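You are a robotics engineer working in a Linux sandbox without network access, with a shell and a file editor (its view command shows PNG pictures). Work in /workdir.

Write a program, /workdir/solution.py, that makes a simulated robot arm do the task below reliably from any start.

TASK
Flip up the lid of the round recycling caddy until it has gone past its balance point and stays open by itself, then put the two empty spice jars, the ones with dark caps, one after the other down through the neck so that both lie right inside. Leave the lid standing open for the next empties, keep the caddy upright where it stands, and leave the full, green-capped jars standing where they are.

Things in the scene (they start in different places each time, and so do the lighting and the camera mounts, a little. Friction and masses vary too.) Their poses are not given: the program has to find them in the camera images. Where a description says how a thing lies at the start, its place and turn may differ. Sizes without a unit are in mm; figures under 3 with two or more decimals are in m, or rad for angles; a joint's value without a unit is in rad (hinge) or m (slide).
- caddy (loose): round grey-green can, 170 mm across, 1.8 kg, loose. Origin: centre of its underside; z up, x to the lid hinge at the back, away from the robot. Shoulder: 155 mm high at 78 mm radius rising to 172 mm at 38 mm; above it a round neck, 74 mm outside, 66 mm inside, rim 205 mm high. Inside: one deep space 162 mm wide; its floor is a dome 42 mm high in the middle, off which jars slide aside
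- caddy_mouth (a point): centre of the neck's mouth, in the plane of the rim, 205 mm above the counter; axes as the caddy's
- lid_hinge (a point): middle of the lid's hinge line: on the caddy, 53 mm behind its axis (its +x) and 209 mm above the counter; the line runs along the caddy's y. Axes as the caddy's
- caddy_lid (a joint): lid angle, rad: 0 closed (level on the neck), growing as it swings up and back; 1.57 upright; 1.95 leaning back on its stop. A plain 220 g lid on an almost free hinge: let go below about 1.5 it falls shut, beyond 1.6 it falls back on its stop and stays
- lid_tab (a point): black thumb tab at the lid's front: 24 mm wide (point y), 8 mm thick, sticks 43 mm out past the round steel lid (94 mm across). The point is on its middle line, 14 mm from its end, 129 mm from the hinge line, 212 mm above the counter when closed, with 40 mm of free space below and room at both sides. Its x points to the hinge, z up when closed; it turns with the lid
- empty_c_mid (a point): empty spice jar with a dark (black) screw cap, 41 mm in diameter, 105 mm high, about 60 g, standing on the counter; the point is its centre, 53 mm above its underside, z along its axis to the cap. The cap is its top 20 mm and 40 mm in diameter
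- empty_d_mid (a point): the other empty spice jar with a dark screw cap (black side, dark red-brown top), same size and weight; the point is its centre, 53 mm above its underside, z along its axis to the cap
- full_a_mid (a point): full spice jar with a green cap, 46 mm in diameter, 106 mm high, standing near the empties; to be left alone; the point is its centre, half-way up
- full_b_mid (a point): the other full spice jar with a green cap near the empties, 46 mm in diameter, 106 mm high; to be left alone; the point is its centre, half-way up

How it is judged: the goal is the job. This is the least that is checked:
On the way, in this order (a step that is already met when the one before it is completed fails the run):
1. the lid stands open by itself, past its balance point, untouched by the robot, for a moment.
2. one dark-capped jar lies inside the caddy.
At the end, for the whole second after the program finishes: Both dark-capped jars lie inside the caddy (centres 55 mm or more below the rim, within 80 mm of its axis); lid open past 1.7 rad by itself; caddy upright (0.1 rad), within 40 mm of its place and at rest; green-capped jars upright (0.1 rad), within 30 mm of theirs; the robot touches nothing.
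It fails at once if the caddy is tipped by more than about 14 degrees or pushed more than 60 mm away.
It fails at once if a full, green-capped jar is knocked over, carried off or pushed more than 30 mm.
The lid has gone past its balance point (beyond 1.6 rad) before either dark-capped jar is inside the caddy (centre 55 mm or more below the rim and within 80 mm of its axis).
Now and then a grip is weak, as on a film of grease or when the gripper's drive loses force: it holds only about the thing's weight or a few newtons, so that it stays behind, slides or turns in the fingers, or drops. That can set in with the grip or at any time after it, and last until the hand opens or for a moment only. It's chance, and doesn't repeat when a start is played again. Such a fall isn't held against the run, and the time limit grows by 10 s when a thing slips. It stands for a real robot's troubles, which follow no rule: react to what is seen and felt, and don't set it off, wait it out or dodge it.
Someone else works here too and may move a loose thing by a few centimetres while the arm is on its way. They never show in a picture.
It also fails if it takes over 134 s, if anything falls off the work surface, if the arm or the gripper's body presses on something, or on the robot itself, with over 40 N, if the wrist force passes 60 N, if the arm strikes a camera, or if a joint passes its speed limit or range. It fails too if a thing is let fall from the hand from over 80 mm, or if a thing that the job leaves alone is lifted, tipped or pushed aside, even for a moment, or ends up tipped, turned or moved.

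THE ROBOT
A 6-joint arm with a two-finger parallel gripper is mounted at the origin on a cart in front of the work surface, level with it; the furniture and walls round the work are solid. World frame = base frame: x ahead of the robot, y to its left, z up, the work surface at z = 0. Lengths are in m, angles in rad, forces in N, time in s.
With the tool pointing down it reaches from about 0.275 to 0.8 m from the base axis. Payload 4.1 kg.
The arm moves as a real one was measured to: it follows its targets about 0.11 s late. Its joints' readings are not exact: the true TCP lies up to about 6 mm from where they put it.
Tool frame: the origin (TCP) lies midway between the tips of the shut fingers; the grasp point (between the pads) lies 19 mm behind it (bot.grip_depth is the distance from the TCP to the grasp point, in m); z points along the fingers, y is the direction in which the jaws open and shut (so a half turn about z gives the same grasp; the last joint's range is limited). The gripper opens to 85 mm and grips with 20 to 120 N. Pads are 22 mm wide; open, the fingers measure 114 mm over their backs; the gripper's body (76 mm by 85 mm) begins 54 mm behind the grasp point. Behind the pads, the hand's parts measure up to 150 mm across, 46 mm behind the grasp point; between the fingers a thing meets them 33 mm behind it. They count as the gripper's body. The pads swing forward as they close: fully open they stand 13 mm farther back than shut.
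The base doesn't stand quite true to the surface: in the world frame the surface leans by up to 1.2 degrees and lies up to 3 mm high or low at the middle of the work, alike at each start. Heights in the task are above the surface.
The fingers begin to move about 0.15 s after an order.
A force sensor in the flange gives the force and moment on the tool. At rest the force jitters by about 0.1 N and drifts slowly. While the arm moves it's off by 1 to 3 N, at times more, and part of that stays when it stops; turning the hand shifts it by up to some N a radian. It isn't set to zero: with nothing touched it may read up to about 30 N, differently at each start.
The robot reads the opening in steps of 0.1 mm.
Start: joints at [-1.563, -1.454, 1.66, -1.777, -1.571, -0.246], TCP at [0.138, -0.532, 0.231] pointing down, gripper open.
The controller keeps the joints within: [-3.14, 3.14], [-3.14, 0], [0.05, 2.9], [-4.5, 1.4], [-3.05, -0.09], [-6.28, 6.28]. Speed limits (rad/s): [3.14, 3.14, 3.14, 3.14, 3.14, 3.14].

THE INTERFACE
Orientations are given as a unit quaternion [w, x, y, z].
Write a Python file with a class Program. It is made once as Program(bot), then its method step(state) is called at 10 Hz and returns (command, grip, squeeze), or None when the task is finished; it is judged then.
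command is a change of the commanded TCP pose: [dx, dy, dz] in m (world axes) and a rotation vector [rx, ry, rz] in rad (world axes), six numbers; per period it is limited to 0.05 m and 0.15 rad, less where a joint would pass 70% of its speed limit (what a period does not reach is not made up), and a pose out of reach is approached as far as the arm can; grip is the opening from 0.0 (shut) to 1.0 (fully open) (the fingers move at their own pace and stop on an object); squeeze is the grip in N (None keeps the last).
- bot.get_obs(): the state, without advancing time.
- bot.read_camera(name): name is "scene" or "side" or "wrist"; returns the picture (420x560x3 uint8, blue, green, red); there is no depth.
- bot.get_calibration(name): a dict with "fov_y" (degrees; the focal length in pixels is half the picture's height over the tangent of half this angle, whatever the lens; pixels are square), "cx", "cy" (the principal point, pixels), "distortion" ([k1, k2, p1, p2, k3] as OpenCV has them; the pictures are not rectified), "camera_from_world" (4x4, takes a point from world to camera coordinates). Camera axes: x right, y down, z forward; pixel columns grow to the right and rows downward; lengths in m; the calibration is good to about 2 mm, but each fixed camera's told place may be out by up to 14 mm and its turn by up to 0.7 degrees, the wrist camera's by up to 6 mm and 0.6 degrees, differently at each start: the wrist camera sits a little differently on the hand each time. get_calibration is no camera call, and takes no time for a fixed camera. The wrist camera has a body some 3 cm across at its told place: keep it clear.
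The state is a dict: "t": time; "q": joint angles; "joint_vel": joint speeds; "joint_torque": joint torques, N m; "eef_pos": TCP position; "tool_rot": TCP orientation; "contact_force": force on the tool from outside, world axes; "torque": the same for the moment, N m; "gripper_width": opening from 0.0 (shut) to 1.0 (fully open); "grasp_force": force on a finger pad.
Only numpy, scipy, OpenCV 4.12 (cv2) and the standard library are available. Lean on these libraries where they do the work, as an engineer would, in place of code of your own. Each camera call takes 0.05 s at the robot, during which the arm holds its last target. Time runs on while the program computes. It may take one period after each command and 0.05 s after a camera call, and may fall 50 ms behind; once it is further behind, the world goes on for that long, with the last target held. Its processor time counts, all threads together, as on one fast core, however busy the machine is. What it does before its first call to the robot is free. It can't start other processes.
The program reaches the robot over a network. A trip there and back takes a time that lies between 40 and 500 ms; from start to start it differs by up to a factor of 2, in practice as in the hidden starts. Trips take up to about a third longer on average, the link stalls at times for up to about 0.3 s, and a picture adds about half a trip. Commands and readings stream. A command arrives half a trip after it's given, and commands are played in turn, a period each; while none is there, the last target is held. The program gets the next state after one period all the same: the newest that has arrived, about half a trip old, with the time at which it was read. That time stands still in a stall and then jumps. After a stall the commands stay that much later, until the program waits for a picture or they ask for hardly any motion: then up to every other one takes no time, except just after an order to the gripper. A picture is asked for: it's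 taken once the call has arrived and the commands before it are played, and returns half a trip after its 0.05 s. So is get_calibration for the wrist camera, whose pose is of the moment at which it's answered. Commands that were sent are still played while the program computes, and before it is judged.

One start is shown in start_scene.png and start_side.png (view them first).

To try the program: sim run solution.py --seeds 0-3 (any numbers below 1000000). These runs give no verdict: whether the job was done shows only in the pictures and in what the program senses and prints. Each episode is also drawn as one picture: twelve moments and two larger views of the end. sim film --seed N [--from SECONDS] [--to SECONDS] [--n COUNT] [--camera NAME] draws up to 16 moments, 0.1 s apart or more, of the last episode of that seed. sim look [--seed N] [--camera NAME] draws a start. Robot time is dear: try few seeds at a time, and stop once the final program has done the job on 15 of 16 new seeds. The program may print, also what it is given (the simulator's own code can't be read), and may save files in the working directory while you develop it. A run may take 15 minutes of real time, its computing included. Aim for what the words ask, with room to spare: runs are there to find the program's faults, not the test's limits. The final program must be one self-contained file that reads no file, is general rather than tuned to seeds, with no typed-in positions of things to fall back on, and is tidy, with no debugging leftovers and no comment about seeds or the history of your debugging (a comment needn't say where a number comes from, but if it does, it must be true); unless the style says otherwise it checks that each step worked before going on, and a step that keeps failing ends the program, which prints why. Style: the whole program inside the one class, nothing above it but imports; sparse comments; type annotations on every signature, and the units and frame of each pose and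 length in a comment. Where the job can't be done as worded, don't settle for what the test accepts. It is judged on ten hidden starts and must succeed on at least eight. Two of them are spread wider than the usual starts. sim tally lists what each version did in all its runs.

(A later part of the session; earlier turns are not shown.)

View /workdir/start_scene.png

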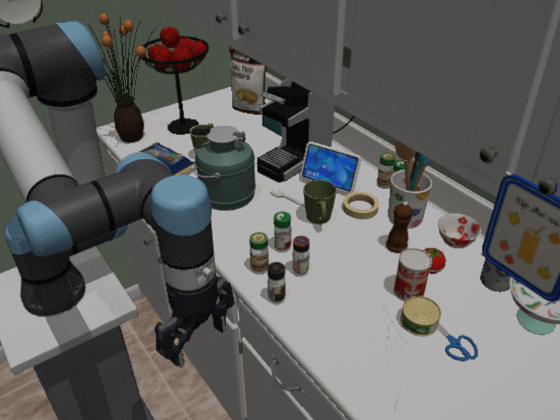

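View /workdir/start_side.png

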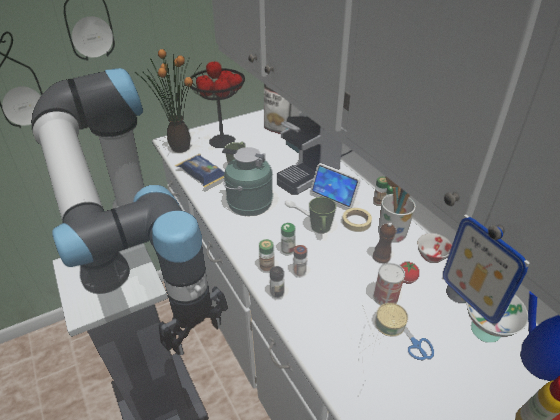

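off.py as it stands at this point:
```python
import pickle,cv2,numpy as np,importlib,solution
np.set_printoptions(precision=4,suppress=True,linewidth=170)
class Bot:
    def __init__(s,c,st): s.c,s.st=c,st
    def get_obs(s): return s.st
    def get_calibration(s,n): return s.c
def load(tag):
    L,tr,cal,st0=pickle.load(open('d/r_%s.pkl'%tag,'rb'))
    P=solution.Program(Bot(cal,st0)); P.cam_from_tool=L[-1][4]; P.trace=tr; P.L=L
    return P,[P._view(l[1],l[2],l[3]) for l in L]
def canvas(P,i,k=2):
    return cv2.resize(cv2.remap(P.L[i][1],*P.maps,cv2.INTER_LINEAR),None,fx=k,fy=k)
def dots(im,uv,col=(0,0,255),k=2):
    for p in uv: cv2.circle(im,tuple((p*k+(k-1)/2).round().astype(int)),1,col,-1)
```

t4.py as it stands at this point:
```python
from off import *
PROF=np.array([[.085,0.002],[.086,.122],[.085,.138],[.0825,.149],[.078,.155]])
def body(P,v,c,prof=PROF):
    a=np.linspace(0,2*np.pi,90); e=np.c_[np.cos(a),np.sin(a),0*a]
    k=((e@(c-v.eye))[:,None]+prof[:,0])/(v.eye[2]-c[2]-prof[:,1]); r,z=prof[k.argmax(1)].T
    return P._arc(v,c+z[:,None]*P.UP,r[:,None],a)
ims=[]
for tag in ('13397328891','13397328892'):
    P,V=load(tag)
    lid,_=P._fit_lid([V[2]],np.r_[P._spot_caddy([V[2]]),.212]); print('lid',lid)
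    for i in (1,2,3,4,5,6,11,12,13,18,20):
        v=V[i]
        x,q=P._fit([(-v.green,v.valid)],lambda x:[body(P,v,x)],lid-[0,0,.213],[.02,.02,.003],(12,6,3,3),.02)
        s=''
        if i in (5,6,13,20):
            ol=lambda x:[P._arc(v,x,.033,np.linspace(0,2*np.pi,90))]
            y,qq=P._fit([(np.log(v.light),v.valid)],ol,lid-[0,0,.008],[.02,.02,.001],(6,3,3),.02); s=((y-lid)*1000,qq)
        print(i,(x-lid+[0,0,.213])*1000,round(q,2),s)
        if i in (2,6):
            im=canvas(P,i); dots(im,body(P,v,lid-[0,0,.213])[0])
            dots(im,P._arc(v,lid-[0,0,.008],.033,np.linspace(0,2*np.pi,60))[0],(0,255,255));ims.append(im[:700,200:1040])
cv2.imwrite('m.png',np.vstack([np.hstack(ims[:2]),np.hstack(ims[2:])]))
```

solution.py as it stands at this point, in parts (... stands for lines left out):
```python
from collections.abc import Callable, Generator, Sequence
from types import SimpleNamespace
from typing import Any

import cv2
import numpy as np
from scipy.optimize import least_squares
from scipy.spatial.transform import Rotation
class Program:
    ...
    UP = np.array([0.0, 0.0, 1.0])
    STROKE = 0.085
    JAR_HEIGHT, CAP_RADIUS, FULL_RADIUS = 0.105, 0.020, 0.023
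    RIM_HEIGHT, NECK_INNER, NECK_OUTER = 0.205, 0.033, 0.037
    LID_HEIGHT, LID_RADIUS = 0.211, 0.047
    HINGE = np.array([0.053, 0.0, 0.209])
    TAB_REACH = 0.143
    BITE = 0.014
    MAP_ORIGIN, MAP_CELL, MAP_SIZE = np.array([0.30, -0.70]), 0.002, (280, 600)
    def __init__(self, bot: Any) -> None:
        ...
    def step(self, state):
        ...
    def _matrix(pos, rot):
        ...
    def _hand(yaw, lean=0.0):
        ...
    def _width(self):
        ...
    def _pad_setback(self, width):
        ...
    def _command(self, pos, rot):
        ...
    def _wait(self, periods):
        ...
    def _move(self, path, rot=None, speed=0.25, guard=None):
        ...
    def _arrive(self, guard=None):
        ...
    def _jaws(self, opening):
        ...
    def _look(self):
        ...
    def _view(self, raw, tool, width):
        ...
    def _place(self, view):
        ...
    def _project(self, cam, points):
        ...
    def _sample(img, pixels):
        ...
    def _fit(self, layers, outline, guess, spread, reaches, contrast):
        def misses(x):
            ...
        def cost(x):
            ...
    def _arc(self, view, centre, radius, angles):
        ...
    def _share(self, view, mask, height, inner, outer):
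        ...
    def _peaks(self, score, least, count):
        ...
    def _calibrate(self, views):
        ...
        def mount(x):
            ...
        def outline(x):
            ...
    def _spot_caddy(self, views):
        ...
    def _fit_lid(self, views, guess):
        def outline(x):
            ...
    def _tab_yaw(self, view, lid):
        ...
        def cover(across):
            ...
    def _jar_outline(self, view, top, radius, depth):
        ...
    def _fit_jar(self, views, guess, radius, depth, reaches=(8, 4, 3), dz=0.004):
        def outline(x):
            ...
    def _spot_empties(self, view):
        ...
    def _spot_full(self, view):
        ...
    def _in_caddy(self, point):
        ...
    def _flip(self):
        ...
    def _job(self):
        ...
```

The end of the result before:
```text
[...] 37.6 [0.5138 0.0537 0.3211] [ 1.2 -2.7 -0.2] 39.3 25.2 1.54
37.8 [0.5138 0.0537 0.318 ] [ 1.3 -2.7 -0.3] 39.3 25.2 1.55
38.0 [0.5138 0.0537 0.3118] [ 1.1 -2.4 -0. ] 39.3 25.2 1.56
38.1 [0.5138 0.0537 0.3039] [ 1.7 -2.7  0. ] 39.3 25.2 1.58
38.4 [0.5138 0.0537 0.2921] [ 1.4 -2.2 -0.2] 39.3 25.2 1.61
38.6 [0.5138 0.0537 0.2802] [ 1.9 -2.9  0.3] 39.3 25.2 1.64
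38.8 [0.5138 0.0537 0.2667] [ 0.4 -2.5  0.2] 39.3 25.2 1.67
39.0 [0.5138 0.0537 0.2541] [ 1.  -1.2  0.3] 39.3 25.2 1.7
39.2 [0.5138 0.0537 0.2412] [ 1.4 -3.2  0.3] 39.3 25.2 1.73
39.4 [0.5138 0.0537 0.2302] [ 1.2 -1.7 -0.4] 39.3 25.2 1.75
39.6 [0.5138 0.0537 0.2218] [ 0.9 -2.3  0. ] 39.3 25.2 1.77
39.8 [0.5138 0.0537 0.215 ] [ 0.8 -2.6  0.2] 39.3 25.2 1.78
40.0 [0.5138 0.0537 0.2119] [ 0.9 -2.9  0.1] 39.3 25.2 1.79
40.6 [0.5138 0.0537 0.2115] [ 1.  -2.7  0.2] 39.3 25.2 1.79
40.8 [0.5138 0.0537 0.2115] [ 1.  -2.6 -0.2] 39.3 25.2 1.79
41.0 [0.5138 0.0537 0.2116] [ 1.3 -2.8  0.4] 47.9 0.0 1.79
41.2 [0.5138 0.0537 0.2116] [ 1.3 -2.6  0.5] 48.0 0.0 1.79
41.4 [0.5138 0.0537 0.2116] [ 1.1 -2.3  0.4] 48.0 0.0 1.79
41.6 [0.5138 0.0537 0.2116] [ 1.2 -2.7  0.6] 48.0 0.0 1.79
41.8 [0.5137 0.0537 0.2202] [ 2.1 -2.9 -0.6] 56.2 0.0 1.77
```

```bash
cd /workdir; cp solution.py v1.py; cat > solution.py <<'E'
from collections.abc import Callable, Generator, Sequence
from types import SimpleNamespace
from typing import Any

import cv2
import numpy as np
from scipy.optimize import least_squares
from scipy.spatial.transform import Rotation


class Program:
    """Flips up the caddy's lid with a fingertip, then lowers the two empty jars through its neck.

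    Lengths are in m, angles in rad, forces in N; points are in the world frame unless a comment names another.
    The hand's turn is a yaw about world z (0: wrist camera on the robot's side) and a lean (0: pointing down,
    positive: pointing away from the camera's side). The caddy frame has its origin under the can's centre,
    z up and x to the hinge. A jar is its `end` (centre of one end face) and its `axis` (unit, to the other end).
    """

    Steps = Generator[np.ndarray, None, Any]
    Outline = tuple[np.ndarray, np.ndarray]  # px: points on an edge, and the outward normals there
    View = SimpleNamespace
    Jar = SimpleNamespace

    UP = np.array([0.0, 0.0, 1.0])
    STROKE, PAD_HALF_WIDTH = 0.085, 0.011  # m, along tool y and tool x
    JAR_LENGTH, JAR_RADIUS, FULL_RADIUS = 0.105, 0.020, 0.023  # m
    BITE = 0.013  # m of the jar between the pads: little, so that its fall from the neck is short
    RIM_HEIGHT, LID_HEIGHT, LID_RADIUS = 0.205, 0.211, 0.047  # m, caddy frame
    HINGE = np.array([0.053, 0.0, 0.209])  # m, caddy frame
    TAB_REACH = 0.143  # m from the hinge line to the tab's end
    PROFILE = np.array([[0.078, 0.0], [0.085, 0.008], [0.086, 0.122], [0.085, 0.138],
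                        [0.082, 0.149], [0.078, 0.155]])  # m, caddy frame: radius and height of the can's wall
    SURVEY = np.array([[0.52, -0.26, 0.42], [0.52, 0.04, 0.42]])  # m, world: TCP places that overlook the counter
    CABINET_X, CABINET_Z = 0.74, 0.34  # m, world: the arm keeps out of the space beyond and above
    MAP_ORIGIN, MAP_CELL, MAP_SIZE = np.array([0.30, -0.70]), 0.002, (260, 600)  # m, world x and y; m; cells
    TRIES = 3

    def __init__(self, bot: Any) -> None:
        self.bot = bot
        self.state = bot.get_obs()
        self.pos = np.array(self.state["eef_pos"])  # m, world: commanded TCP
        self.rot = Rotation.from_quat(self.state["tool_rot"], scalar_first=True)
        away = self.rot.apply([-1, 0, 0])
        self.yaw, self.lean = np.arctan2(away[1], away[0]), 0.0  # rad, as in the class's note
        self.opening = self.STROKE  # m between the pads
        self.caddy, self.caddy_yaw = np.zeros(3), 0.0  # m and rad, world: the caddy frame
        self.wall = np.zeros(3)  # m, world: the caddy's origin as its outline gives it
        self.standing: list[np.ndarray] = []  # m, world: tops of the empty jars last seen standing
        self.full: list[np.ndarray] = []  # m, world x and y of the full jars
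        self.first_survey: list[Program.View] = []

        cal = bot.get_calibration("wrist")
        focal = 210 / np.tan(np.radians(cal["fov_y"]) / 2)
        lens = np.array([[focal, 0, cal["cx"]], [0, focal, cal["cy"]], [0, 0, 1]])
        self.pinhole = lens + [[0, 0, 30], [0, 0, 20], [0, 0, 0]]
        self.maps = cv2.initUndistortRectifyMap(
            lens, np.array(cal["distortion"]), None, self.pinhole, (620, 460), cv2.CV_32FC1)
        self.frame = cv2.erode(cv2.remap(np.ones((420, 560), np.uint8), *self.maps, cv2.INTER_NEAREST),
                               np.ones((5, 5)))
        self.cam_from_tool = np.array(cal["camera_from_world"]) @ self._matrix(self.pos, self.rot)
        self.plan = self._job()

    def step(self, state: dict[str, Any]) -> tuple[np.ndarray, float, float] | None:
        self.state = state
        try:
            return next(self.plan), self.opening / self.STROKE, 25.0
        except StopIteration:
            print("Done: the lid stands open and both empty jars are inside.")
        except RuntimeError as reason:
            print("Stopped:", reason)
        return None

    # The job

    def _job(self) -> Steps:
        yield from self._move([self.pos + [0.08, 0.06, 0.13], self.SURVEY[0]], yaw=0.0, speed=0.2)
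        self.first_survey = yield from self._survey()
        yield from self._open_lid()
        self._note_jars(self.first_survey)
        stowed = 0
        for _ in range(2 + self.TRIES):
            fallen = None
            if not self.standing:
                views = yield from self._survey()
                self._note_jars(views)
                fallen = None if self.standing else self._spot_fallen(views)
            if self.standing:
                grip = yield from self._pick_standing(self.standing.pop(0))
            elif fallen is not None:
                grip = yield from self._pick_fallen(fallen)
            else:
                raise RuntimeError(f"{stowed} of 2 jars were seen to go in, and no other is in sight")
            if grip is not None:
                stowed += yield from self._stow(grip)
            if stowed == 2:
                return
        raise RuntimeError(f"the jars kept slipping or could not be taken; {stowed} of 2 are inside")

    def _survey(self) -> Steps:
        self.opening = self.STROKE
        if self.pos[2] < self.SURVEY[0, 2] - 0.06:
            yield from self._move([np.r_[self.pos[:2], self.SURVEY[0, 2] - 0.04]], lean=0.0)
        views = []
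        for place in self.SURVEY:
            yield from self._move([place], yaw=0.0, lean=0.0)
            views.append((yield from self._look()))
        return views

    def _open_lid(self) -> Steps:
        place = self._spot_caddy(self.first_survey)
        if place is None:
            raise RuntimeError("the caddy is not in sight")
        self.caddy = np.r_[place, 0.0]
        for attempt in range(self.TRIES + 1):
            self.opening = self.STROKE
            yield from self._move([self.caddy + [0.01, 0, 0.31]], yaw=0.0, lean=0.0)
            view = yield from self._look()
            if attempt == 0:
                self._calibrate(self.first_survey + [view])
            if self._find_shut_lid(view) and (yield from self._flip()):
                view = yield from self._look_at_mouth()
                if self._lid_is_open(view):
                    self._track_caddy(view)
                    return
        raise RuntimeError("the lid could not be found or did not stay open")

    def _flip(self) -> Steps:
        """Slides the shut fingers under the tab and follows its arc past the balance point."""
        lean = np.radians(40)
        finger, face = np.array([np.sin(lean), 0, -np.cos(lean)]), np.array([np.cos(lean), 0, np.sin(lean)])
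        arc = []  # m, caddy frame: TCP places
        for angle in np.linspace(0, 1.78, 25):
            out = np.array([-np.cos(angle), 0, np.sin(angle)])
            # The overlap shrinks so that the tab slides towards the fingertip and cannot jam against it.
            overlap = np.interp(angle, [0, 0.7], [0.026, 0.018]) * (finger if angle < np.pi / 2 - lean else -out)
            arc.append(self.HINGE + self.TAB_REACH * out + overlap - self.PAD_HALF_WIDTH * face)
        under = arc[0] - 0.008 * face
        ready, above = under - 0.05 * finger, np.array([-0.10, 0, 0.28])
        self.opening = 0.0
        yield from self._move(self._in_caddy([above, ready]), self.caddy_yaw, lean, speed=0.15)
        wall, quality = self._fit_wall((yield from self._look()), self.wall)
        print('wall', (wall - self.wall) * 1000, quality)  # DEV
        if quality < 0.5 or np.linalg.norm((wall - self.wall)[:2]) > 0.008:
            yield from self._move(self._in_caddy([above]))
            return False
        if not (yield from self._move(self._in_caddy([under]), speed=0.04, force=8.0)):
            yield from self._move(self._in_caddy([ready, above]), speed=0.1)
            return False
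        if not (yield from self._move(self._in_caddy(arc), speed=0.08, force=10.0)):
            yield from self._move([self.pos - 0.05 * self.rot.apply(self.UP)], speed=0.05)
            yield from self._move([np.r_[self.pos[:2], 0.37]])
            return False
        yield from self._wait(2)
        return True

    def _look_at_mouth(self) -> Steps:
        rise = [] if self.pos[2] > 0.30 else [self.pos + 0.07 * self.UP]
        yield from self._move(rise + [self._in_caddy([0.02, 0, 0.37])], self.caddy_yaw, 0.0)
        return (yield from self._look())

    def _pick_standing(self, top: np.ndarray) -> Steps:
        """Returns the jar in the tool frame, held just off the counter, or None if it is not there any more."""
        self.opening = self.STROKE
        yaw = self._grasp_yaw(top, None)
        aside = top + [0.01, 0, 0.10] + 0.05 * np.sign(top[1] - self.caddy[1]) * np.array([0, 1, 0])
        route = [np.r_[aside[:2], 0.30], aside]
        if np.linalg.norm((self.pos - self.caddy)[:2]) < 0.1:
            route.insert(0, self._gate(top, self.pos[2]))
        yield from self._move(route, yaw, 0.0)
        first = yield from self._look()
        self._note_full([first])
        top = self._refind(first, top)
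        if top is None:
            return None
        for _ in range(2 * self.TRIES):
            self.opening = 0.060
            yield from self._move([top + 0.018 * self.UP], self._grasp_yaw(top, first), speed=0.15)
            view = yield from self._look()
            earlier, top = top, self._refind(view, top)
            if top is None:
                return None
            print('hover', (top - earlier) * 1000)  # DEV
            if np.linalg.norm((top - earlier)[:2]) > 0.005:
                first = view
                continue
            top, _ = self._fit_standing([first, view], top, 0.018, 0.004)
            print('top', top)  # DEV
            place = top - (self.BITE + self._setback(2 * self.JAR_RADIUS)) * self.UP
            if (yield from self._move([np.r_[top[:2], self.pos[2]], place], speed=0.04, force=8.0)):
                grip = yield from self._take(SimpleNamespace(end=top, axis=-self.UP))
                if grip is not None:
                    return grip
            yield from self._move([np.r_[self.pos[:2], top[2] + 0.018]], speed=0.1)
        raise RuntimeError("a standing jar could not be gripped")

    def _pick_fallen(self, jar: Jar) -> Steps:
        """Takes a lying jar by one end with the hand leaning, so that a quarter turn lets it hang upright."""
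        raise RuntimeError("todo")

    def _take(self, jar: Jar) -> Steps:
        """Closes on the jar and lifts it a little; a jar that does not follow is put back and let go."""
        opening, place, to_tool = self.opening, self.pos, self.rot.inv()
        grip = SimpleNamespace(end=to_tool.apply(jar.end - place) * [1, 0, 1], axis=to_tool.apply(jar.axis))
        yield from self._jaws(0.0)
        if self._holding():
            yield from self._move([place + 0.015 * self.UP], speed=0.08)
            seen, quality = self._fit_held((yield from self._look()), grip)
            print('held', round(self.state['t'], 1), self._width(), (seen.end - grip.end) * 1000, seen.axis - grip.axis, quality)  # DEV
            if self._holding() and quality > 0.4 and abs((seen.end - grip.end) @ grip.axis) < 0.004 \
                    and seen.axis @ grip.axis > np.cos(0.1):
                return grip
            print("The jar slipped in the fingers; gripping again.")
            if self._holding():
                yield from self._move([place + 0.002 * self.UP], speed=0.03, force=4.0)
        yield from self._jaws(opening)
        return None

    def _stow(self, grip: Jar) -> Steps:
        """Carries the held jar (tool frame) to the neck and lets it go inside; tells whether it went in."""
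        if grip.axis[2] < 0.99:
            yield from self._move([np.r_[self.pos[:2], 0.26]], speed=0.15)
        hover = self._over_mouth(grip, 0.115)
        route = [np.r_[self.pos[:2], hover[2] - 0.03], self._gate(self.pos, hover[2]), hover]
        yield from self._move(route, self.caddy_yaw, self._hanging_lean(grip), speed=0.2)
        for _ in range(self.TRIES):
            view = yield from self._look()
            if not self._holding():
                print("The jar was lost on the way; looking for it.")
                return False
            shift = self._track_caddy(view)
            seen, quality = self._fit_held(view, grip)
            print('mouth', round(self.state['t'], 1), shift, (seen.end - grip.end) * 1000, seen.axis - grip.axis, quality)  # DEV
            turned = quality > 0.6 and seen.axis @ grip.axis < np.cos(0.06)
            grip = seen if turned else grip
            hover, release = self._over_mouth(grip, 0.115), self._over_mouth(grip, 0.0)
            if turned or shift > 0.004:
                yield from self._move([hover], lean=self._hanging_lean(grip), speed=0.1)
            if (yield from self._move([release + 0.07 * self.UP], speed=0.05, force=5.0)) \
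                    and (yield from self._move([release], speed=0.05, force=5.0)):
                yield from self._jaws(2 * self.JAR_RADIUS + 0.006)
                yield from self._wait(3)
                break
            print("The jar met something in the neck; lifting it again.")
            yield from self._move([hover], speed=0.1)
        else:
            raise RuntimeError("the jar does not go down the neck")
        view = yield from self._look_at_mouth()
        if not self._lid_is_open(view):
            raise RuntimeError("the lid does not stand open any more")
        if not self._neck_is_clear(view):
            raise RuntimeError("a jar is stuck in the neck")
        return True

    # Geometry

    @staticmethod
    def _matrix(pos: np.ndarray, rot: Rotation) -> np.ndarray:
        pose = np.eye(4)
        pose[:3, :3], pose[:3, 3] = rot.as_matrix(), pos
        return pose

    @staticmethod
    def _hand(yaw: float, lean: float) -> Rotation:
        return Rotation.from_euler("ZY", [yaw, np.pi - lean])

    @staticmethod
    def _hanging_lean(grip: Jar) -> float:
        return float(np.arctan2(grip.axis[0], grip.axis[2]))

    def _setback(self, width: float) -> float:
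        """How far the fingertips stand behind the TCP at this opening (m, tool z)."""
        return 0.013 * (max(width, 0.0) / self.STROKE) ** 2.8

    def _in_caddy(self, points: Sequence[Any] | np.ndarray) -> np.ndarray:
        return self.caddy + Rotation.from_euler("z", self.caddy_yaw).apply(points)

    def _gate(self, target: np.ndarray, height: float) -> np.ndarray:
        """A place beside the caddy from which both its mouth and the target are reached clear of the open lid."""
        side = np.sign(Rotation.from_euler("z", -self.caddy_yaw).apply(target - self.caddy)[1])
        return np.r_[self._in_caddy([-0.01, 0.13 * side, 0])[:2], height]

    def _over_mouth(self, grip: Jar, gap: float) -> np.ndarray:
        """The TCP place at which the held jar hangs in the neck's axis, the pads' lowest corner `gap` over the rim."""
        lean = self._hanging_lean(grip)
        corner = 0.007 * abs(np.sin(lean)) - self._setback(2 * self.JAR_RADIUS) * np.cos(lean)
        end = self._hand(self.caddy_yaw, lean).apply(grip.end)
        return self._in_caddy([0, 0, self.RIM_HEIGHT + 0.001 + gap + corner]) - end * [1, 1, 0]

    def _hand_spheres(self, pos: np.ndarray, rot: Rotation, width: float) -> np.ndarray:
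        """Spheres (world x, y, z and radius) that stand for the fingers, body, camera and wrist; fingertips first."""
        half = width / 2
        fingers = [[0, side * (half + out), z, radius]  # m, tool frame
                   for out, z, radius in ((0.005, -0.012, 0.011), (0.007, -0.032, 0.013),
                                          (0.012, -0.065, 0.022), (0.012, -0.090, 0.022)) for side in (-1, 1)]
        spheres = np.array(fingers + [[0, 0, -0.115, 0.047], [0, 0, -0.16, 0.047], [0.082, 0, -0.143, 0.028],
                                      [0, 0, -0.22, 0.05], [0, 0, -0.29, 0.065]])
        spheres[:, :3] = pos + rot.apply(spheres[:, :3])
        return spheres

    def _room(self, spheres: np.ndarray) -> float:
        """Least gap (m) between the spheres and the caddy, its open lid, the standing jars and the cabinet."""
        posts = [[*xy, self.FULL_RADIUS, 0.107] for xy in self.full]  # m, world: x, y, radius, top
        posts += [[*top[:2], self.JAR_RADIUS, 0.107] for top in self.standing]
        for x, y, radius, top in ((0, 0, 0.092, 0.16), (0, 0, 0.05, 0.215), (0.07, 0.028, 0.025, 0.30),
                                  (0.07, -0.028, 0.025, 0.30), (0.095, 0, 0.022, 0.348)):  # m, caddy frame
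            posts.append([*self._in_caddy([x, y, 0])[:2], radius, top])
        posts = np.array(posts)
        beside = np.linalg.norm(spheres[:, None, :2] - posts[:, :2], axis=2) - posts[:, 2]
        over = spheres[:, None, 2] - posts[:, 3]
        beside = np.c_[beside, self.CABINET_X - spheres[:, 0]]
        over = np.c_[over, self.CABINET_Z - spheres[:, 2]]
        gap = np.hypot(beside.clip(0), over.clip(0)) + np.maximum(beside, over).clip(max=0)
        return float((gap - spheres[:, 3:]).min())

    def _grasp_yaw(self, top: np.ndarray, view: View | None) -> float:
        free = None if view is None else self._free_counter(view, SimpleNamespace(end=top, axis=-self.UP))

        def merit(yaw: float) -> float:
            spheres = self._hand_spheres(top - 0.015 * self.UP, self._hand(yaw, 0.0), 0.060)
            room = min(self._room(spheres), self._room(spheres + [0, 0, 0.08, 0]), 0.018)
            seen = 0.0 if free is None else min(self._seen_room(view, free, spheres[:2]), 0.006)
            return room + 0.3 * seen - 0.002 * abs(yaw - (0.0 if view is None else self.yaw))

        return max(np.radians(np.arange(-100, 101, 10)), key=merit)

    # Motion

    def _width(self) -> float:
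        return self.state["gripper_width"] * self.STROKE

    def _holding(self) -> bool:
        return abs(self._width() - 2 * self.JAR_RADIUS) < 0.005

    def _wait(self, periods: int) -> Steps:
        for _ in range(periods):
            yield np.zeros(6)

    def _move(self, path: Sequence[np.ndarray] | np.ndarray, yaw: float | None = None, lean: float | None = None,
              speed: float = 0.25, force: float | None = None) -> Steps:
        """Takes the TCP along the path (world) at a mean speed in m/s; False if it met more than `force`."""
        points = np.vstack([self.pos, path])
        along = np.r_[0, np.cumsum(np.linalg.norm(np.diff(points, axis=0), axis=1) + 1e-9)]
        angles = np.array([self.yaw, self.lean])
        turn = np.array([self.yaw if yaw is None else yaw, self.lean if lean is None else lean]) - angles
        periods = int(10 * max(along[-1] / speed, np.linalg.norm(turn) / 0.8) + 3)
        rest = self.state["contact_force"]
        for k in range(1, periods + (1 if force is None else 12)):
            if force is not None and np.linalg.norm(self.state["contact_force"] - rest) > force:
                back = self.state["eef_pos"] - self.pos
                back *= min(1.0, 0.03 / max(np.linalg.norm(back), 1e-6))
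                self.pos = self.pos + back
                yield np.r_[back, 0, 0, 0]
                return False
            if k > periods and np.linalg.norm(self.state["eef_pos"] - self.pos) < 0.001:
                break
            u = min(k / periods, 1.0)
            u = u * u * (3 - 2 * u)
            pos = np.array([np.interp(u * along[-1], along, axis) for axis in points.T])
            self.yaw, self.lean = angles + u * turn
            rot = self._hand(self.yaw, self.lean)
            change = np.r_[pos - self.pos, (rot * self.rot.inv()).as_rotvec()]
            self.pos, self.rot = pos, rot
            yield change
        return True

    def _jaws(self, opening: float) -> Steps:
        """Orders an opening (m) and waits until the fingers have reached it or press on something."""
        self.opening = opening
        for _ in range(25):
            yield np.zeros(6)
            if abs(self._width() - opening) < 0.0015 or (opening == 0.0 and self.state["grasp_force"] > 15):
                break
        yield from self._wait(1)

    def _look(self) -> Steps:
        yield from self._wait(3)
        for _ in range(self.TRIES + 1):
            raw = self.bot.read_camera("wrist")
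            self.state = self.bot.get_obs()
            rot = Rotation.from_quat(self.state["tool_rot"], scalar_first=True)
            miss = np.r_[self.pos - self.state["eef_pos"], (self.rot * rot.inv()).as_rotvec()]
            if np.abs(miss * [1, 1, 1, 0.2, 0.2, 0.2]).max() < 0.001:
                return self._view(raw, self._matrix(self.pos, self.rot), self._width())
            print('miss', miss)  # DEV
            if np.abs(self.state["joint_vel"]).max() < 0.01:
                for _ in range(5):
                    yield miss / 5
            yield from self._wait(3)
        raise RuntimeError("the arm does not reach the place it was sent to")

    # Pictures

    def _view(self, raw: np.ndarray, tool: np.ndarray, width: float) -> View:
        """A rectified picture as brightness (counter = 1) and two log colour ratios (counter = 0)."""
        img = cv2.remap(raw, *self.maps, cv2.INTER_LINEAR, borderMode=cv2.BORDER_REPLICATE)
        img = cv2.GaussianBlur(img.astype(np.float32), (0, 0), 0.8)
        pixels = img[::6, ::6].reshape(-1, 3)
        sums = pixels.sum(1)
        img /= np.median(pixels[sums >= np.percentile(sums, 75)], axis=0)
        b, g, r = cv2.split(np.log(cv2.GaussianBlur(img, (0, 0), 1) + 0.06))
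        view = SimpleNamespace(light=sum(cv2.split(img)) / 3, green=g - r, blue=b - g, tool=tool, width=width)
        view.teal = (view.green > 0.1) & (view.blue > -0.25)
        view.dark = (view.light < 0.37) & (view.green < 0.1) & ((view.blue > -0.18) | (view.green < -0.1))
        view.shade = np.sqrt(view.light) + 0.5 * view.green.clip(0, 0.25)
        view.colour = np.dstack([np.sqrt(view.light), view.green, 0.5 * view.blue])
        self._place_camera(view)
        return view

    def _place_camera(self, view: View) -> None:
        view.cam = self.cam_from_tool @ np.linalg.inv(view.tool)
        view.eye = np.linalg.inv(view.cam)[:3, 3]  # m, world
        tips = np.array([[0.012, side * max(view.width / 2 - 0.001, 0), 0.002 - self._setback(view.width)]
                         for side in (-1, 1)])  # m, tool frame
        (left, row), (right, _) = self._project(self.cam_from_tool, tips).astype(int)
        view.valid = self.frame.copy()
        view.valid[row:, :left] = view.valid[row:, right:] = view.valid[420:] = 0

    def _project(self, cam: np.ndarray, points: np.ndarray) -> np.ndarray:
        rays = (points @ cam[:3, :3].T + cam[:3, 3]) @ self.pinhole.T
        return rays[..., :2] / rays[..., 2:]

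    @staticmethod
    def _sample(img: np.ndarray, pixels: np.ndarray) -> np.ndarray:
        return cv2.remap(img.astype(np.float32, copy=False), pixels.astype(np.float32).reshape(len(pixels), -1, 2),
                         None, cv2.INTER_LINEAR)

    def _outline(self, cam: np.ndarray, points: np.ndarray, tangents: np.ndarray, inside: np.ndarray) -> Outline:
        pixels = self._project(cam, points)
        normals = (self._project(cam, points + 1e-4 * tangents) - pixels)[:, ::-1] * [1, -1]
        normals *= np.sign((normals * (pixels - self._project(cam, inside))).sum(1, keepdims=True))
        return pixels, normals / (np.linalg.norm(normals, axis=1, keepdims=True) + 1e-12)

    def _cylinder(self, view: View, jar: Jar, length: float, both_ends: bool) -> Outline:
        """The silhouette of the first `length` of a jar."""
        to_eye = view.eye - jar.end
        ahead = to_eye @ jar.axis
        near = to_eye - ahead * jar.axis
        distance = max(np.linalg.norm(near), 1e-6)
        near, side = near / distance, np.cross(jar.axis, near / distance)
        graze = np.arccos(min(1.0, self.JAR_RADIUS / distance))
        points, tangents = [], []
        for offset, faces_eye, count in ((0.0, ahead < 0, 40), (length, ahead > length, 16))[:1 + both_ends]:
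            turn = (np.linspace(graze, 2 * np.pi - graze, count) if faces_eye
                    else np.linspace(-graze, graze, count))[:, None]
            points.append(offset * jar.axis + self.JAR_RADIUS * (np.cos(turn) * near + np.sin(turn) * side))
            tangents.append(np.cos(turn) * side - np.sin(turn) * near)
        for turn in (-graze, graze):
            along = np.linspace(0.004, length - 0.002, 16 if both_ends else 10)[:, None] * jar.axis
            points.append(along + self.JAR_RADIUS * (np.cos(turn) * near + np.sin(turn) * side))
            tangents.append(along * 0 + jar.axis)
        return self._outline(view.cam, jar.end + np.vstack(points), np.vstack(tangents), jar.end + 0.008 * jar.axis)

    def _fit(self, layers: list[tuple[np.ndarray, np.ndarray]], outlines: Callable[[np.ndarray], list[Outline]],
             guess: np.ndarray, spread: Sequence[float], reaches: Sequence[int]) -> tuple[np.ndarray, float]:
        """Draws a model's outlines onto the nearest edges, searching `reaches` px to either side in turn.

        A layer is a picture and its valid pixels. With one channel the edge must brighten outwards, with several
        any change counts. Returns the model's parameters and the share of its outline that lies on an edge.
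        """
        def misses(x: np.ndarray) -> np.ndarray:
            return np.concatenate([((pixels - edge) * normals).sum(1)[strong]
                                   for (pixels, _), (edge, normals, strong) in zip(outlines(x), found)])

        def cost(x: np.ndarray) -> np.ndarray:
            miss = misses(x) / max(reach / 4, 0.6)
            return np.r_[np.sign(miss) * np.sqrt(np.log1p(miss * miss)), (x - guess) / spread]

        x = np.array(guess, float)
        for reach in reaches:
            offsets = np.arange(-reach - 1, reach + 1.1, 0.5)
            found, seen = [], 0
            for (img, valid), (pixels, normals) in zip(layers, outlines(x)):
                lines = pixels[:, None] + normals[:, None] * offsets[:, None]
                profile = self._sample(img, lines)
                rise = profile[:, 2:] - profile[:, :-2]
                rise = np.linalg.norm(rise, axis=2) if rise.ndim == 3 else rise
                best = 1 + np.argmax((rise * (1 - 0.5 * (offsets[1:-1] / (reach + 1)) ** 2))[:, 1:-1], axis=1)
                a, b, c = (rise[np.arange(len(best)), best + k] for k in (-1, 0, 1))
                shift = offsets[best + 1] + 0.5 * np.clip(0.5 * (a - c) / np.minimum(a - 2 * b + c, -1e-6), -1, 1)
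                visible = self._sample(valid, lines).min(1) > 0.5
                seen += visible.sum()
                found.append((pixels + normals * shift[:, None], normals, visible & (b > 0.02)))
            x = least_squares(cost, x, x_scale=spread, method="lm", max_nfev=10 * (len(x) + 1), ftol=1e-3).x
        total = sum(len(edge) for edge, _, _ in found)
        return x, float((np.abs(misses(x)) < 1.5).sum() / max(seen, total / 2))

    def _flatten(self, view: View, mask: np.ndarray, height: float) -> np.ndarray:
        """The mask as a map of the level plane at this height (m)."""
        cell, (x0, y0) = self.MAP_CELL, self.MAP_ORIGIN
        warp = self.pinhole @ view.cam[:3] @ np.array([[cell, 0, x0], [0, cell, y0], [0, 0, height], [0, 0, 1]])
        return cv2.warpPerspective((mask * view.valid).astype(np.float32), warp, self.MAP_SIZE,
                                   flags=cv2.INTER_LINEAR | cv2.WARP_INVERSE_MAP)

    def _share(self, view: View, mask: np.ndarray, height: float, inner: float, outer: float) -> np.ndarray:
        """For each map cell, the share of a ring around it (radii in m) that the mask covers."""
        n = int(outer / self.MAP_CELL) + 1
        radius = np.hypot(*np.mgrid[-n:n + 1, -n:n + 1]) * self.MAP_CELL
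        ring = ((radius >= inner) & (radius <= outer)).astype(np.float32)
        return cv2.filter2D(self._flatten(view, mask, height), -1, ring / ring.sum())

    def _peaks(self, score: np.ndarray, least: float, count: int) -> list[np.ndarray]:
        score, places = score.copy(), []
        for _ in range(count):
            _, best, _, cell = cv2.minMaxLoc(score)
            if best < least:
                break
            places.append(self.MAP_ORIGIN + np.array(cell) * self.MAP_CELL)
            cv2.circle(score, cell, int(0.03 / self.MAP_CELL), -1, -1)
        return places

    def _calibrate(self, views: list[View]) -> None:
        """Corrects the wrist camera's mount from where it sees the edges of the open pads."""
        corners = np.array([[-0.012, 0.043, -0.043], [-0.012, 0.043, -0.013], [0.009, 0.043, -0.013],
                            [0.009, 0.0508, -0.013], [0.009, 0.0508, -0.023]])  # m, tool frame
        edge = np.vstack([np.linspace(a, b, 16)[2:-2] for a, b in zip(corners[:-1], corners[1:])])
        points, tangents, inside = (np.vstack([half, half * [1, -1, 1]]) for half in (
            edge, np.repeat(np.diff(corners, axis=0), 12, axis=0), edge * 0 + [0, 0.047, -0.03]))

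        def mount(x: np.ndarray) -> np.ndarray:
            return self._matrix(x[:3], Rotation.from_rotvec(x[3:])) @ self.cam_from_tool

        def outlines(x: np.ndarray) -> list[Program.Outline]:
            return [self._outline(mount(x), points, tangents, inside)]

        brightest = np.max([view.light for view in views], axis=0)
        x, quality = self._fit([(brightest, self.frame)], outlines, np.zeros(6), [0.003] * 3 + [0.005] * 3,
                               (28, 14, 6, 3, 3))
        print('calib', x * 1000, quality)  # DEV
        if quality < 0.5:
            raise RuntimeError("the fingertips cannot be made out in the wrist picture")
        self.cam_from_tool = mount(x)
        for view in views:
            self._place_camera(view)

    # Seeing the caddy

    @staticmethod
    def _compass(count: int) -> np.ndarray:
        turn = np.linspace(0, 2 * np.pi, count, endpoint=False)
        return np.c_[np.cos(turn), np.sin(turn), 0 * turn]

    def _spot_caddy(self, views: list[View]) -> np.ndarray | None:
        scores = [self._share(view, view.teal, 0.155, 0.055, 0.080)
                  * self._share(view, ~view.teal, self.LID_HEIGHT, 0, 0.042) for view in views]
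        return next(iter(self._peaks(np.max(scores, axis=0), 0.25, 1)), None)

    def _find_shut_lid(self, view: View) -> bool:
        """Sets the caddy frame from the lid's edge and its tab."""
        place, out = self._spot_caddy([view]), self._compass(90)
        if place is None:
            return False

        def outlines(x: np.ndarray) -> list[Program.Outline]:
            return [self._outline(view.cam, x + self.LID_RADIUS * out, np.cross(self.UP, out), x)]

        lid, quality = self._fit([(view.green, view.valid)], outlines, np.r_[place, self.LID_HEIGHT],
                                 [0.02, 0.02, 0.006], (16, 8, 3, 3))
        yaws = np.radians(np.arange(-85.0, 86.0))
        turns = Rotation.from_euler("z", -yaws[:, None]).as_matrix()
        black = ~view.teal & (view.light < 0.4) & (view.valid > 0)

        def cover(across: Sequence[float]) -> np.ndarray:
            grid = np.array([[x, y, 0.005] for x in np.linspace(-0.087, -0.048, 14) for y in across])  # m, from lid
            return self._sample(black, self._project(view.cam, lid + grid @ turns)).mean(1)

        tab = np.convolve(cover(np.linspace(-0.011, 0.011, 9)) - cover([-0.018, -0.015, 0.015, 0.018]),
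                          np.ones(3) / 3, "same")
        self.caddy, self.caddy_yaw = lid - self.LID_HEIGHT * self.UP, float(yaws[tab.argmax()])
        self.wall, wall_quality = self._fit_wall(view, self.caddy)
        print('lid', lid, quality, self.caddy_yaw, tab.max(), (self.wall - self.caddy) * 1000, wall_quality)  # DEV
        return quality > 0.45 and tab.max() > 0.4

    def _fit_wall(self, view: View, guess: np.ndarray) -> tuple[np.ndarray, float]:
        out = self._compass(90)

        def outlines(x: np.ndarray) -> list[Program.Outline]:
            spread = ((out @ (x - view.eye))[:, None] + self.PROFILE[:, 0]) / (view.eye[2] - x[2] - self.PROFILE[:, 1])
            radius, height = self.PROFILE[spread.argmax(1)].T[..., None]
            centres = x + height * self.UP
            return [self._outline(view.cam, centres + radius * out, np.cross(self.UP, out), centres)]

        return self._fit([(-view.green, view.valid)], outlines, guess, [0.02, 0.02, 0.002], (12, 6, 3, 3))

    def _track_caddy(self, view: View) -> float:
        """Follows the caddy if it has been shifted; returns by how much (m)."""
        wall, quality = self._fit_wall(view, self.wall)
        if quality < 0.6:
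            score = self._share(view, view.teal, 0.15, 0, 0.08) - self._share(view, view.teal, 0.15, 0.09, 0.11)
            for place in self._peaks(score, 0.3, 1):
                wall, quality = self._fit_wall(view, np.r_[place, self.wall[2]])
        if quality < 0.5:
            raise RuntimeError("the caddy's outline cannot be made out")
        shift = (wall - self.wall) * [1, 1, 0]
        print('track', shift * 1000, quality)  # DEV
        self.caddy, self.wall = self.caddy + shift, self.wall + shift
        return float(np.linalg.norm(shift))

    def _lid_is_open(self, view: View) -> bool:
        """Looks for the lid's underside, a black seal in a steel ring, at each hinge angle."""
        def contrast(angle: float) -> float:
            swing, out = Rotation.from_euler("y", angle), self._compass(24)
            seal, ring = (np.median(self._sample(view.light, self._project(view.cam, self._in_caddy(
                self.HINGE + swing.apply(radius * out - [self.HINGE[0], 0, 0.004]))))) for radius in (0.024, 0.040))
            return float(np.log(ring / seal))

        print('open', [round(contrast(a), 2) for a in (1.5, 1.6, 1.7, 1.8, 1.95, 2.1)])  # DEV
        return contrast(1.95) > max(0.4, contrast(1.6))

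    def _neck_is_clear(self, view: View) -> bool:
        out = self._compass(24)
        disc = np.vstack([radius * out for radius in (0.006, 0.012, 0.018)])
        places = self._in_caddy([0, 0, self.RIM_HEIGHT]) + np.vstack([0 * out[:1], 0.006 * out, 0.012 * out])
        print('neck', self._sample(~view.teal, self._project(view.cam, places[:, None] + disc)).mean(1).max())  # DEV
        return self._sample(~view.teal, self._project(view.cam, places[:, None] + disc)).mean(1).max() < 0.95

    # Seeing the jars

    def _fit_standing(self, views: list[View], top: np.ndarray, length: float,
                      height_spread: float) -> tuple[np.ndarray, float]:
        def outlines(x: np.ndarray) -> list[Program.Outline]:
            return [self._cylinder(view, SimpleNamespace(end=x, axis=-self.UP), length, False) for view in views]

        return self._fit([(view.shade, view.valid) for view in views], outlines, top,
                         [0.01, 0.01, height_spread], (10, 4, 3))

    def _cap_places(self, view: View, height: float) -> list[np.ndarray]:
        score = (self._share(view, view.dark, height, 0, 0.019) - self._share(view, view.dark, height, 0.022, 0.030)
                 + 0.5 * self._share(view, view.dark, height - 0.015, 0, 0.019))
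        return [np.r_[place, height] for place in self._peaks(score, 0.65, 8)]

    def _note_full(self, views: list[View]) -> None:
        for view in views:
            green = (view.green > 0.16) & (view.blue < -0.15)
            score = self._share(view, green, 0.106, 0.014, 0.022) - self._share(view, green, 0.106, 0.030, 0.036)
            for place in self._peaks(score, 0.55, 4):
                if np.linalg.norm(place - self.caddy[:2]) > 0.1:
                    self.full = [known for known in self.full if np.linalg.norm(known - place) > 0.04] + [place]

    def _note_jars(self, views: list[View]) -> None:
        self._note_full(views[::-1])
        fits = [self._fit_standing([view], top, 0.09, 0.001)
                for view in views for top in self._cap_places(view, self.JAR_LENGTH)]
        self.standing = []
        for top, quality in sorted(fits, key=lambda_free_key):
            taken = self.full + [known[:2] for known in self.standing]
            if (quality > 0.68 and top[0] < self.CABINET_X - 0.03 and np.linalg.norm((top - self.caddy)[:2]) > 0.1
                    and all(np.linalg.norm(top[:2] - place) > 0.036 for place in taken)):
                self.standing.append(top)
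                print('jar', top, quality)  # DEV
        del self.standing[2:]
        print('full', self.full)  # DEV

    def _refind(self, view: View, top: np.ndarray) -> np.ndarray | None:
        """The top of the standing empty jar nearest to where one was."""
        found = []
        for guess in self._cap_places(view, top[2]):
            distance = np.linalg.norm(guess - top)
            if distance < 0.075 and all(np.linalg.norm(guess - other) > 0.02 for other in self.standing):
                fit, quality = self._fit_standing([view], guess, 0.018, 0.002)
                print('refind', distance, fit, quality)  # DEV
                if quality > 0.6 and abs(fit[2] - top[2]) < 0.012:
                    found.append((quality - 3 * distance, fit))
        return max(found, key=itemgetter(0))[1] if found else None

    def _fit_held(self, view: View, grip: Jar) -> tuple[Jar, float]:
        """The jar in the tool frame, allowing it to have slid along its axis and turned between the pads."""
        pivot = grip.end + self.BITE / 2 * grip.axis

        def held(x: np.ndarray) -> Program.Jar:
            axis = Rotation.from_euler("y", x[1]).apply(grip.axis)
            return SimpleNamespace(end=pivot + (x[0] - self.BITE / 2) * axis, axis=axis)

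        def outlines(x: np.ndarray) -> list[Program.Outline]:
            jar, turn = held(x), view.tool[:3, :3]
            jar = SimpleNamespace(end=turn @ jar.end + view.tool[:3, 3], axis=turn @ jar.axis)
            return [tuple(np.vstack(parts) for parts in zip(self._cylinder(view, jar, self.JAR_LENGTH, True),
                                                            self._cylinder(view, jar, 0.02, True)))]

        fits = []
        for guess in ([0, 0], [0.006, 0], [0, 0.12], [0, -0.12], [0, 0.24], [0, -0.24]):
            fits.append(self._fit([(view.colour, view.valid)], outlines, np.array(guess), [0.004, 0.05], (6, 3)))
            if fits[0][1] > 0.6:
                break
        x, quality = max(fits, key=itemgetter(1))
        return held(x), quality

    def _free_counter(self, view: View, jar: Jar) -> np.ndarray:
        """For each pixel, the distance in px to anything but the counter and this jar."""
        thing = ((view.light < 0.3) | (np.abs(view.green) > 0.15) | (np.abs(view.blue) > 0.25)) * view.valid
        thing = cv2.morphologyEx(thing, cv2.MORPH_OPEN, np.ones((3, 3)))
        pixels, normals = self._cylinder(view, jar, self.JAR_LENGTH, True)
        cv2.fillConvexPoly(thing, cv2.convexHull((pixels + 7 * normals).astype(np.int32)), 0)
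        return cv2.distanceTransform(1 - thing, cv2.DIST_L2, 3)

    def _seen_room(self, view: View, free: np.ndarray, spheres: np.ndarray) -> float:
        """Least gap (m) between the spheres and what the picture shows on the counter."""
        pixels = self._project(view.cam, spheres[:, :3]).clip(0, np.array(free.shape[::-1]) - 1)
        depth = spheres[:, :3] @ view.cam[2, :3] + view.cam[2, 3]
        return float((self._sample(free, pixels)[:, 0] * depth / self.pinhole[0, 0] - spheres[:, 3]).min())

    def _spot_fallen(self, views: list[View]) -> Jar | None:
        return None
E
sed -i 's/sorted(fits, key=lambda_free_key)/sorted(fits, key=itemgetter(1), reverse=True)/; s/^from types import/from operator import itemgetter\nfrom types import/' solution.py
python - <<'E'
from off import *
from types import SimpleNamespace as NS
for tag in ('13397328891','13397328892'):
    P,V=load(tag)
    from scipy.spatial.transform import Rotation
    P.cam_from_tool=P.L[0][4]; P._calibrate(V[:3])
    print(P._find_shut_lid(V[2])); print(P._fit_wall(V[4],P.wall)[0]-P.wall)
    P._note_jars(V[:2])
    for i in (2,5,6,13,20): print(i,P._lid_is_open(V[i]),P._neck_is_clear(V[i]))
    for i in (5,11,18): P._track_caddy(V[i])
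    g=NS(end=np.array([0,0,-.0155]),axis=np.array([0,0,1.]))
    for i in (9,10,11,12,16,17,18,19): print(i,P._fit_held(V[i],g))
    s=list(P.standing); 
    for k,idx in enumerate(((7,8),(14,15))):
        t=min(s,key=lambda p:np.linalg.norm(p[:2]-V[idx[1]].tool[:2,3])); P.standing=[p for p in s if p is not t]
        for i in idx: t2=P._refind(V[i],t); print(i,t2,np.degrees(P._grasp_yaw(t2,None)))
E
```

```text
calib [ 0.6837  0.3712 -2.8024 -5.9189 -0.9841 -1.2641] 1.0
lid [0.5138 0.0537 0.2126] 0.8222222222222222 -0.3665191429188092 0.8854709267616272 [-2.2564  0.3409 -1.8528] 0.8
True
[ 0.0047 -0.0007  0.0007]
jar [ 0.4741 -0.2634  0.1053] 1.0
jar [ 0.5397 -0.3206  0.1047] 0.8666666666666667
full [array([ 0.576, -0.212]), array([ 0.606, -0.374])]
open [-0.43, -0.28, -0.57, -0.51, -0.6, -0.79]
neck 1.0
2 False False
open [0.45, 0.01, 0.76, 1.56, 1.4, 1.39]
neck 0.038194444
5 True True
open [-0.24, 0.9, 1.43, 1.41, 1.45, 1.42]
neck 0.19620769
6 True True
open [0.44, 0.02, 0.78, 1.64, 1.42, 1.4]
neck 0.787462
13 True True
open [0.45, 0.0, 0.78, 1.62, 1.39, 1.37]
neck 0.7618544
20 True True
track [-0.1444  0.1458 -0.    ] 0.9
track [ 0.1398  0.123  -0.    ] 0.8444444444444444
track [-0.0427  0.0233 -0.    ] 0.8666666666666667
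9 (namespace(end=array([ 0.0001,  0.    , -0.0155]), axis=array([-0.0183,  0.    ,  0.9998])), 0.7526881720430108)
10 (namespace(end=array([ 0.0001,  0.    , -0.0155]), axis=array([-0.0185,  0.    ,  0.9998])), 0.7419354838709677)
11 (namespace(end=array([ 0.    ,  0.    , -0.0159]), axis=array([-0.001,  0.   ,  1.   ])), 0.6129032258064516)
12 (namespace(end=array([-0.   ,  0.   , -0.016]), axis=array([0.0055, 0.    , 1.    ])), 0.6236559139784946)
16 (namespace(end=array([ 0.0001,  0.    , -0.0154]), axis=array([-0.0116,  0.    ,  0.9999])), 0.7311827956989247)
17 (namespace(end=array([ 0.0001,  0.    , -0.0154]), axis=array([-0.0122,  0.    ,  0.9999])), 0.7419354838709677)
18 (namespace(end=array([-0.    ,  0.    , -0.0161]), axis=array([0.0064, 0.    , 1.    ])), 0.8172043010752689)
19 (namespace(end=array([-0.0004,  0.    , -0.0162]), axis=array([0.0572, 0.    , 0.9984])), 0.7204301075268817)
refind 0.027222023327268977 [ 0.5274 -0.2972  0.1068] 0.9166666666666666
refind 0.042667550910911574 [ 0.5783 -0.3507  0.1008] 0.3333333333333333
7 [ 0.5274 -0.2972  0.1068] 0.0
refind 0.0264161148709277 [ 0.5272 -0.2979  0.1067] 0.9
8 [ 0.5272 -0.2979  0.1067] 0.0
refind 0.0034095284556488505 [ 0.4742 -0.2612  0.1088] 0.8666666666666667
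14 [ 0.4742 -0.2612  0.1088] 0.0
refind 0.0014102547300220347 [ 0.4747 -0.2623  0.1064] 0.9666666666666667
refind 0.030064893591866107 [ 0.4463 -0.2651  0.1057] 0.23333333333333334
15 [ 0.4747 -0.2623  0.1064] 0.0
calib [ 1.5     4.249   1.7434 -5.6808  0.2937  7.302 ] 1.0
lid [0.5079 0.0729 0.2144] 0.7555555555555555 -0.6806784082777885 0.9150674740473429 [-2.2239  0.9878 -3.249 ] 0.7444444444444445
True
[ 0.005  -0.001  -0.0007]
jar [ 0.6394 -0.3044  0.1049] 0.95
jar [ 0.5413 -0.3508  0.1049] 0.9166666666666666
full [array([ 0.442, -0.17 ]), array([ 0.658, -0.392])]
open [-0.11, -0.25, -0.57, -0.27, 0.12, 0.3]
neck 1.0
2 False False
open [-0.1, -0.14, 0.97, 1.76, 1.78, 1.75]
neck 0.06914605
5 True True
open [0.54, 1.21, 1.72, 1.34, 1.37, 1.39]
neck 0.20878093
6 True True
open [-0.12, -0.1, 0.06, 1.72, 1.78, 1.83]
neck 0.05741374
13 True True
open [-0.13, -0.1, 0.06, 1.73, 1.78, 1.81]
neck 0.11277941
20 True True
track [ 0.7486  1.3426 -0.    ] 0.9
track [ 0.2046 -0.2927 -0.    ] 0.8666666666666667
track [ 1.2545 -1.0012  0.    ] 0.8888888888888888
9 (namespace(end=array([-0.0001,  0.    , -0.0103]), axis=array([0.0992, 0.    , 0.9951])), 0.2840909090909091)
10 (namespace(end=array([ 0.0016,  0.    , -0.0154]), axis=array([-0.2375,  0.    ,  0.9714])), 0.2159090909090909)
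11 (namespace(end=array([ 0.0001,  0.    , -0.0129]), axis=array([-0.0349,  0.    ,  0.9994])), 0.3068181818181818)
12 (namespace(end=array([ 0.0002,  0.    , -0.0099]), axis=array([-0.1707,  0.    ,  0.9853])), 0.125)
16 (namespace(end=array([-0.    ,  0.    , -0.0156]), axis=array([0.0029, 0.    , 1.    ])), 0.7311827956989247)
17 (namespace(end=array([-0.    ,  0.    , -0.0156]), axis=array([0.0037, 0.    , 1.    ])), 0.6774193548387096)
18 (namespace(end=array([-0.  ,  0.  , -0.01]), axis=array([0.0031, 0.    , 1.    ])), 0.8333333333333334)
19 (namespace(end=array([-0.0001,  0.    , -0.0105]), axis=array([0.0377, 0.    , 0.9993])), 0.7244897959183674)
refind 0.0024214571846176572 [ 0.641  -0.3031  0.1061] 1.0
refind 0.0516683690752583 [ 0.6378 -0.3591  0.1043] 0.31666666666666665
7 [ 0.641  -0.3031  0.1061] 0.0
refind 0.01825853125188036 [ 0.6594 -0.3129  0.1028] 1.0
refind 0.01652931357796715 [ 0.6286 -0.3154  0.1044] 0.35
refind 0.06309276134030505 [ 0.6267 -0.3695  0.1045] 0.34615384615384615
8 [ 0.6594 -0.3129  0.1028] -29.999999999999996
refind 0.0015700155144693308 [ 0.5426 -0.3507  0.1055] 0.9666666666666667
refind 0.07321283185617884 [ 0.6324 -0.379   0.1017] 0.6666666666666666
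14 [ 0.5426 -0.3507  0.1055] 0.0
refind 0.0018024333255752597 [ 0.543  -0.3513  0.1049] 1.0
refind 0.060204517499194185 [ 0.6023 -0.3852  0.1052] 0.4666666666666667
15 [ 0.543  -0.3513  0.1049] 0.0
```

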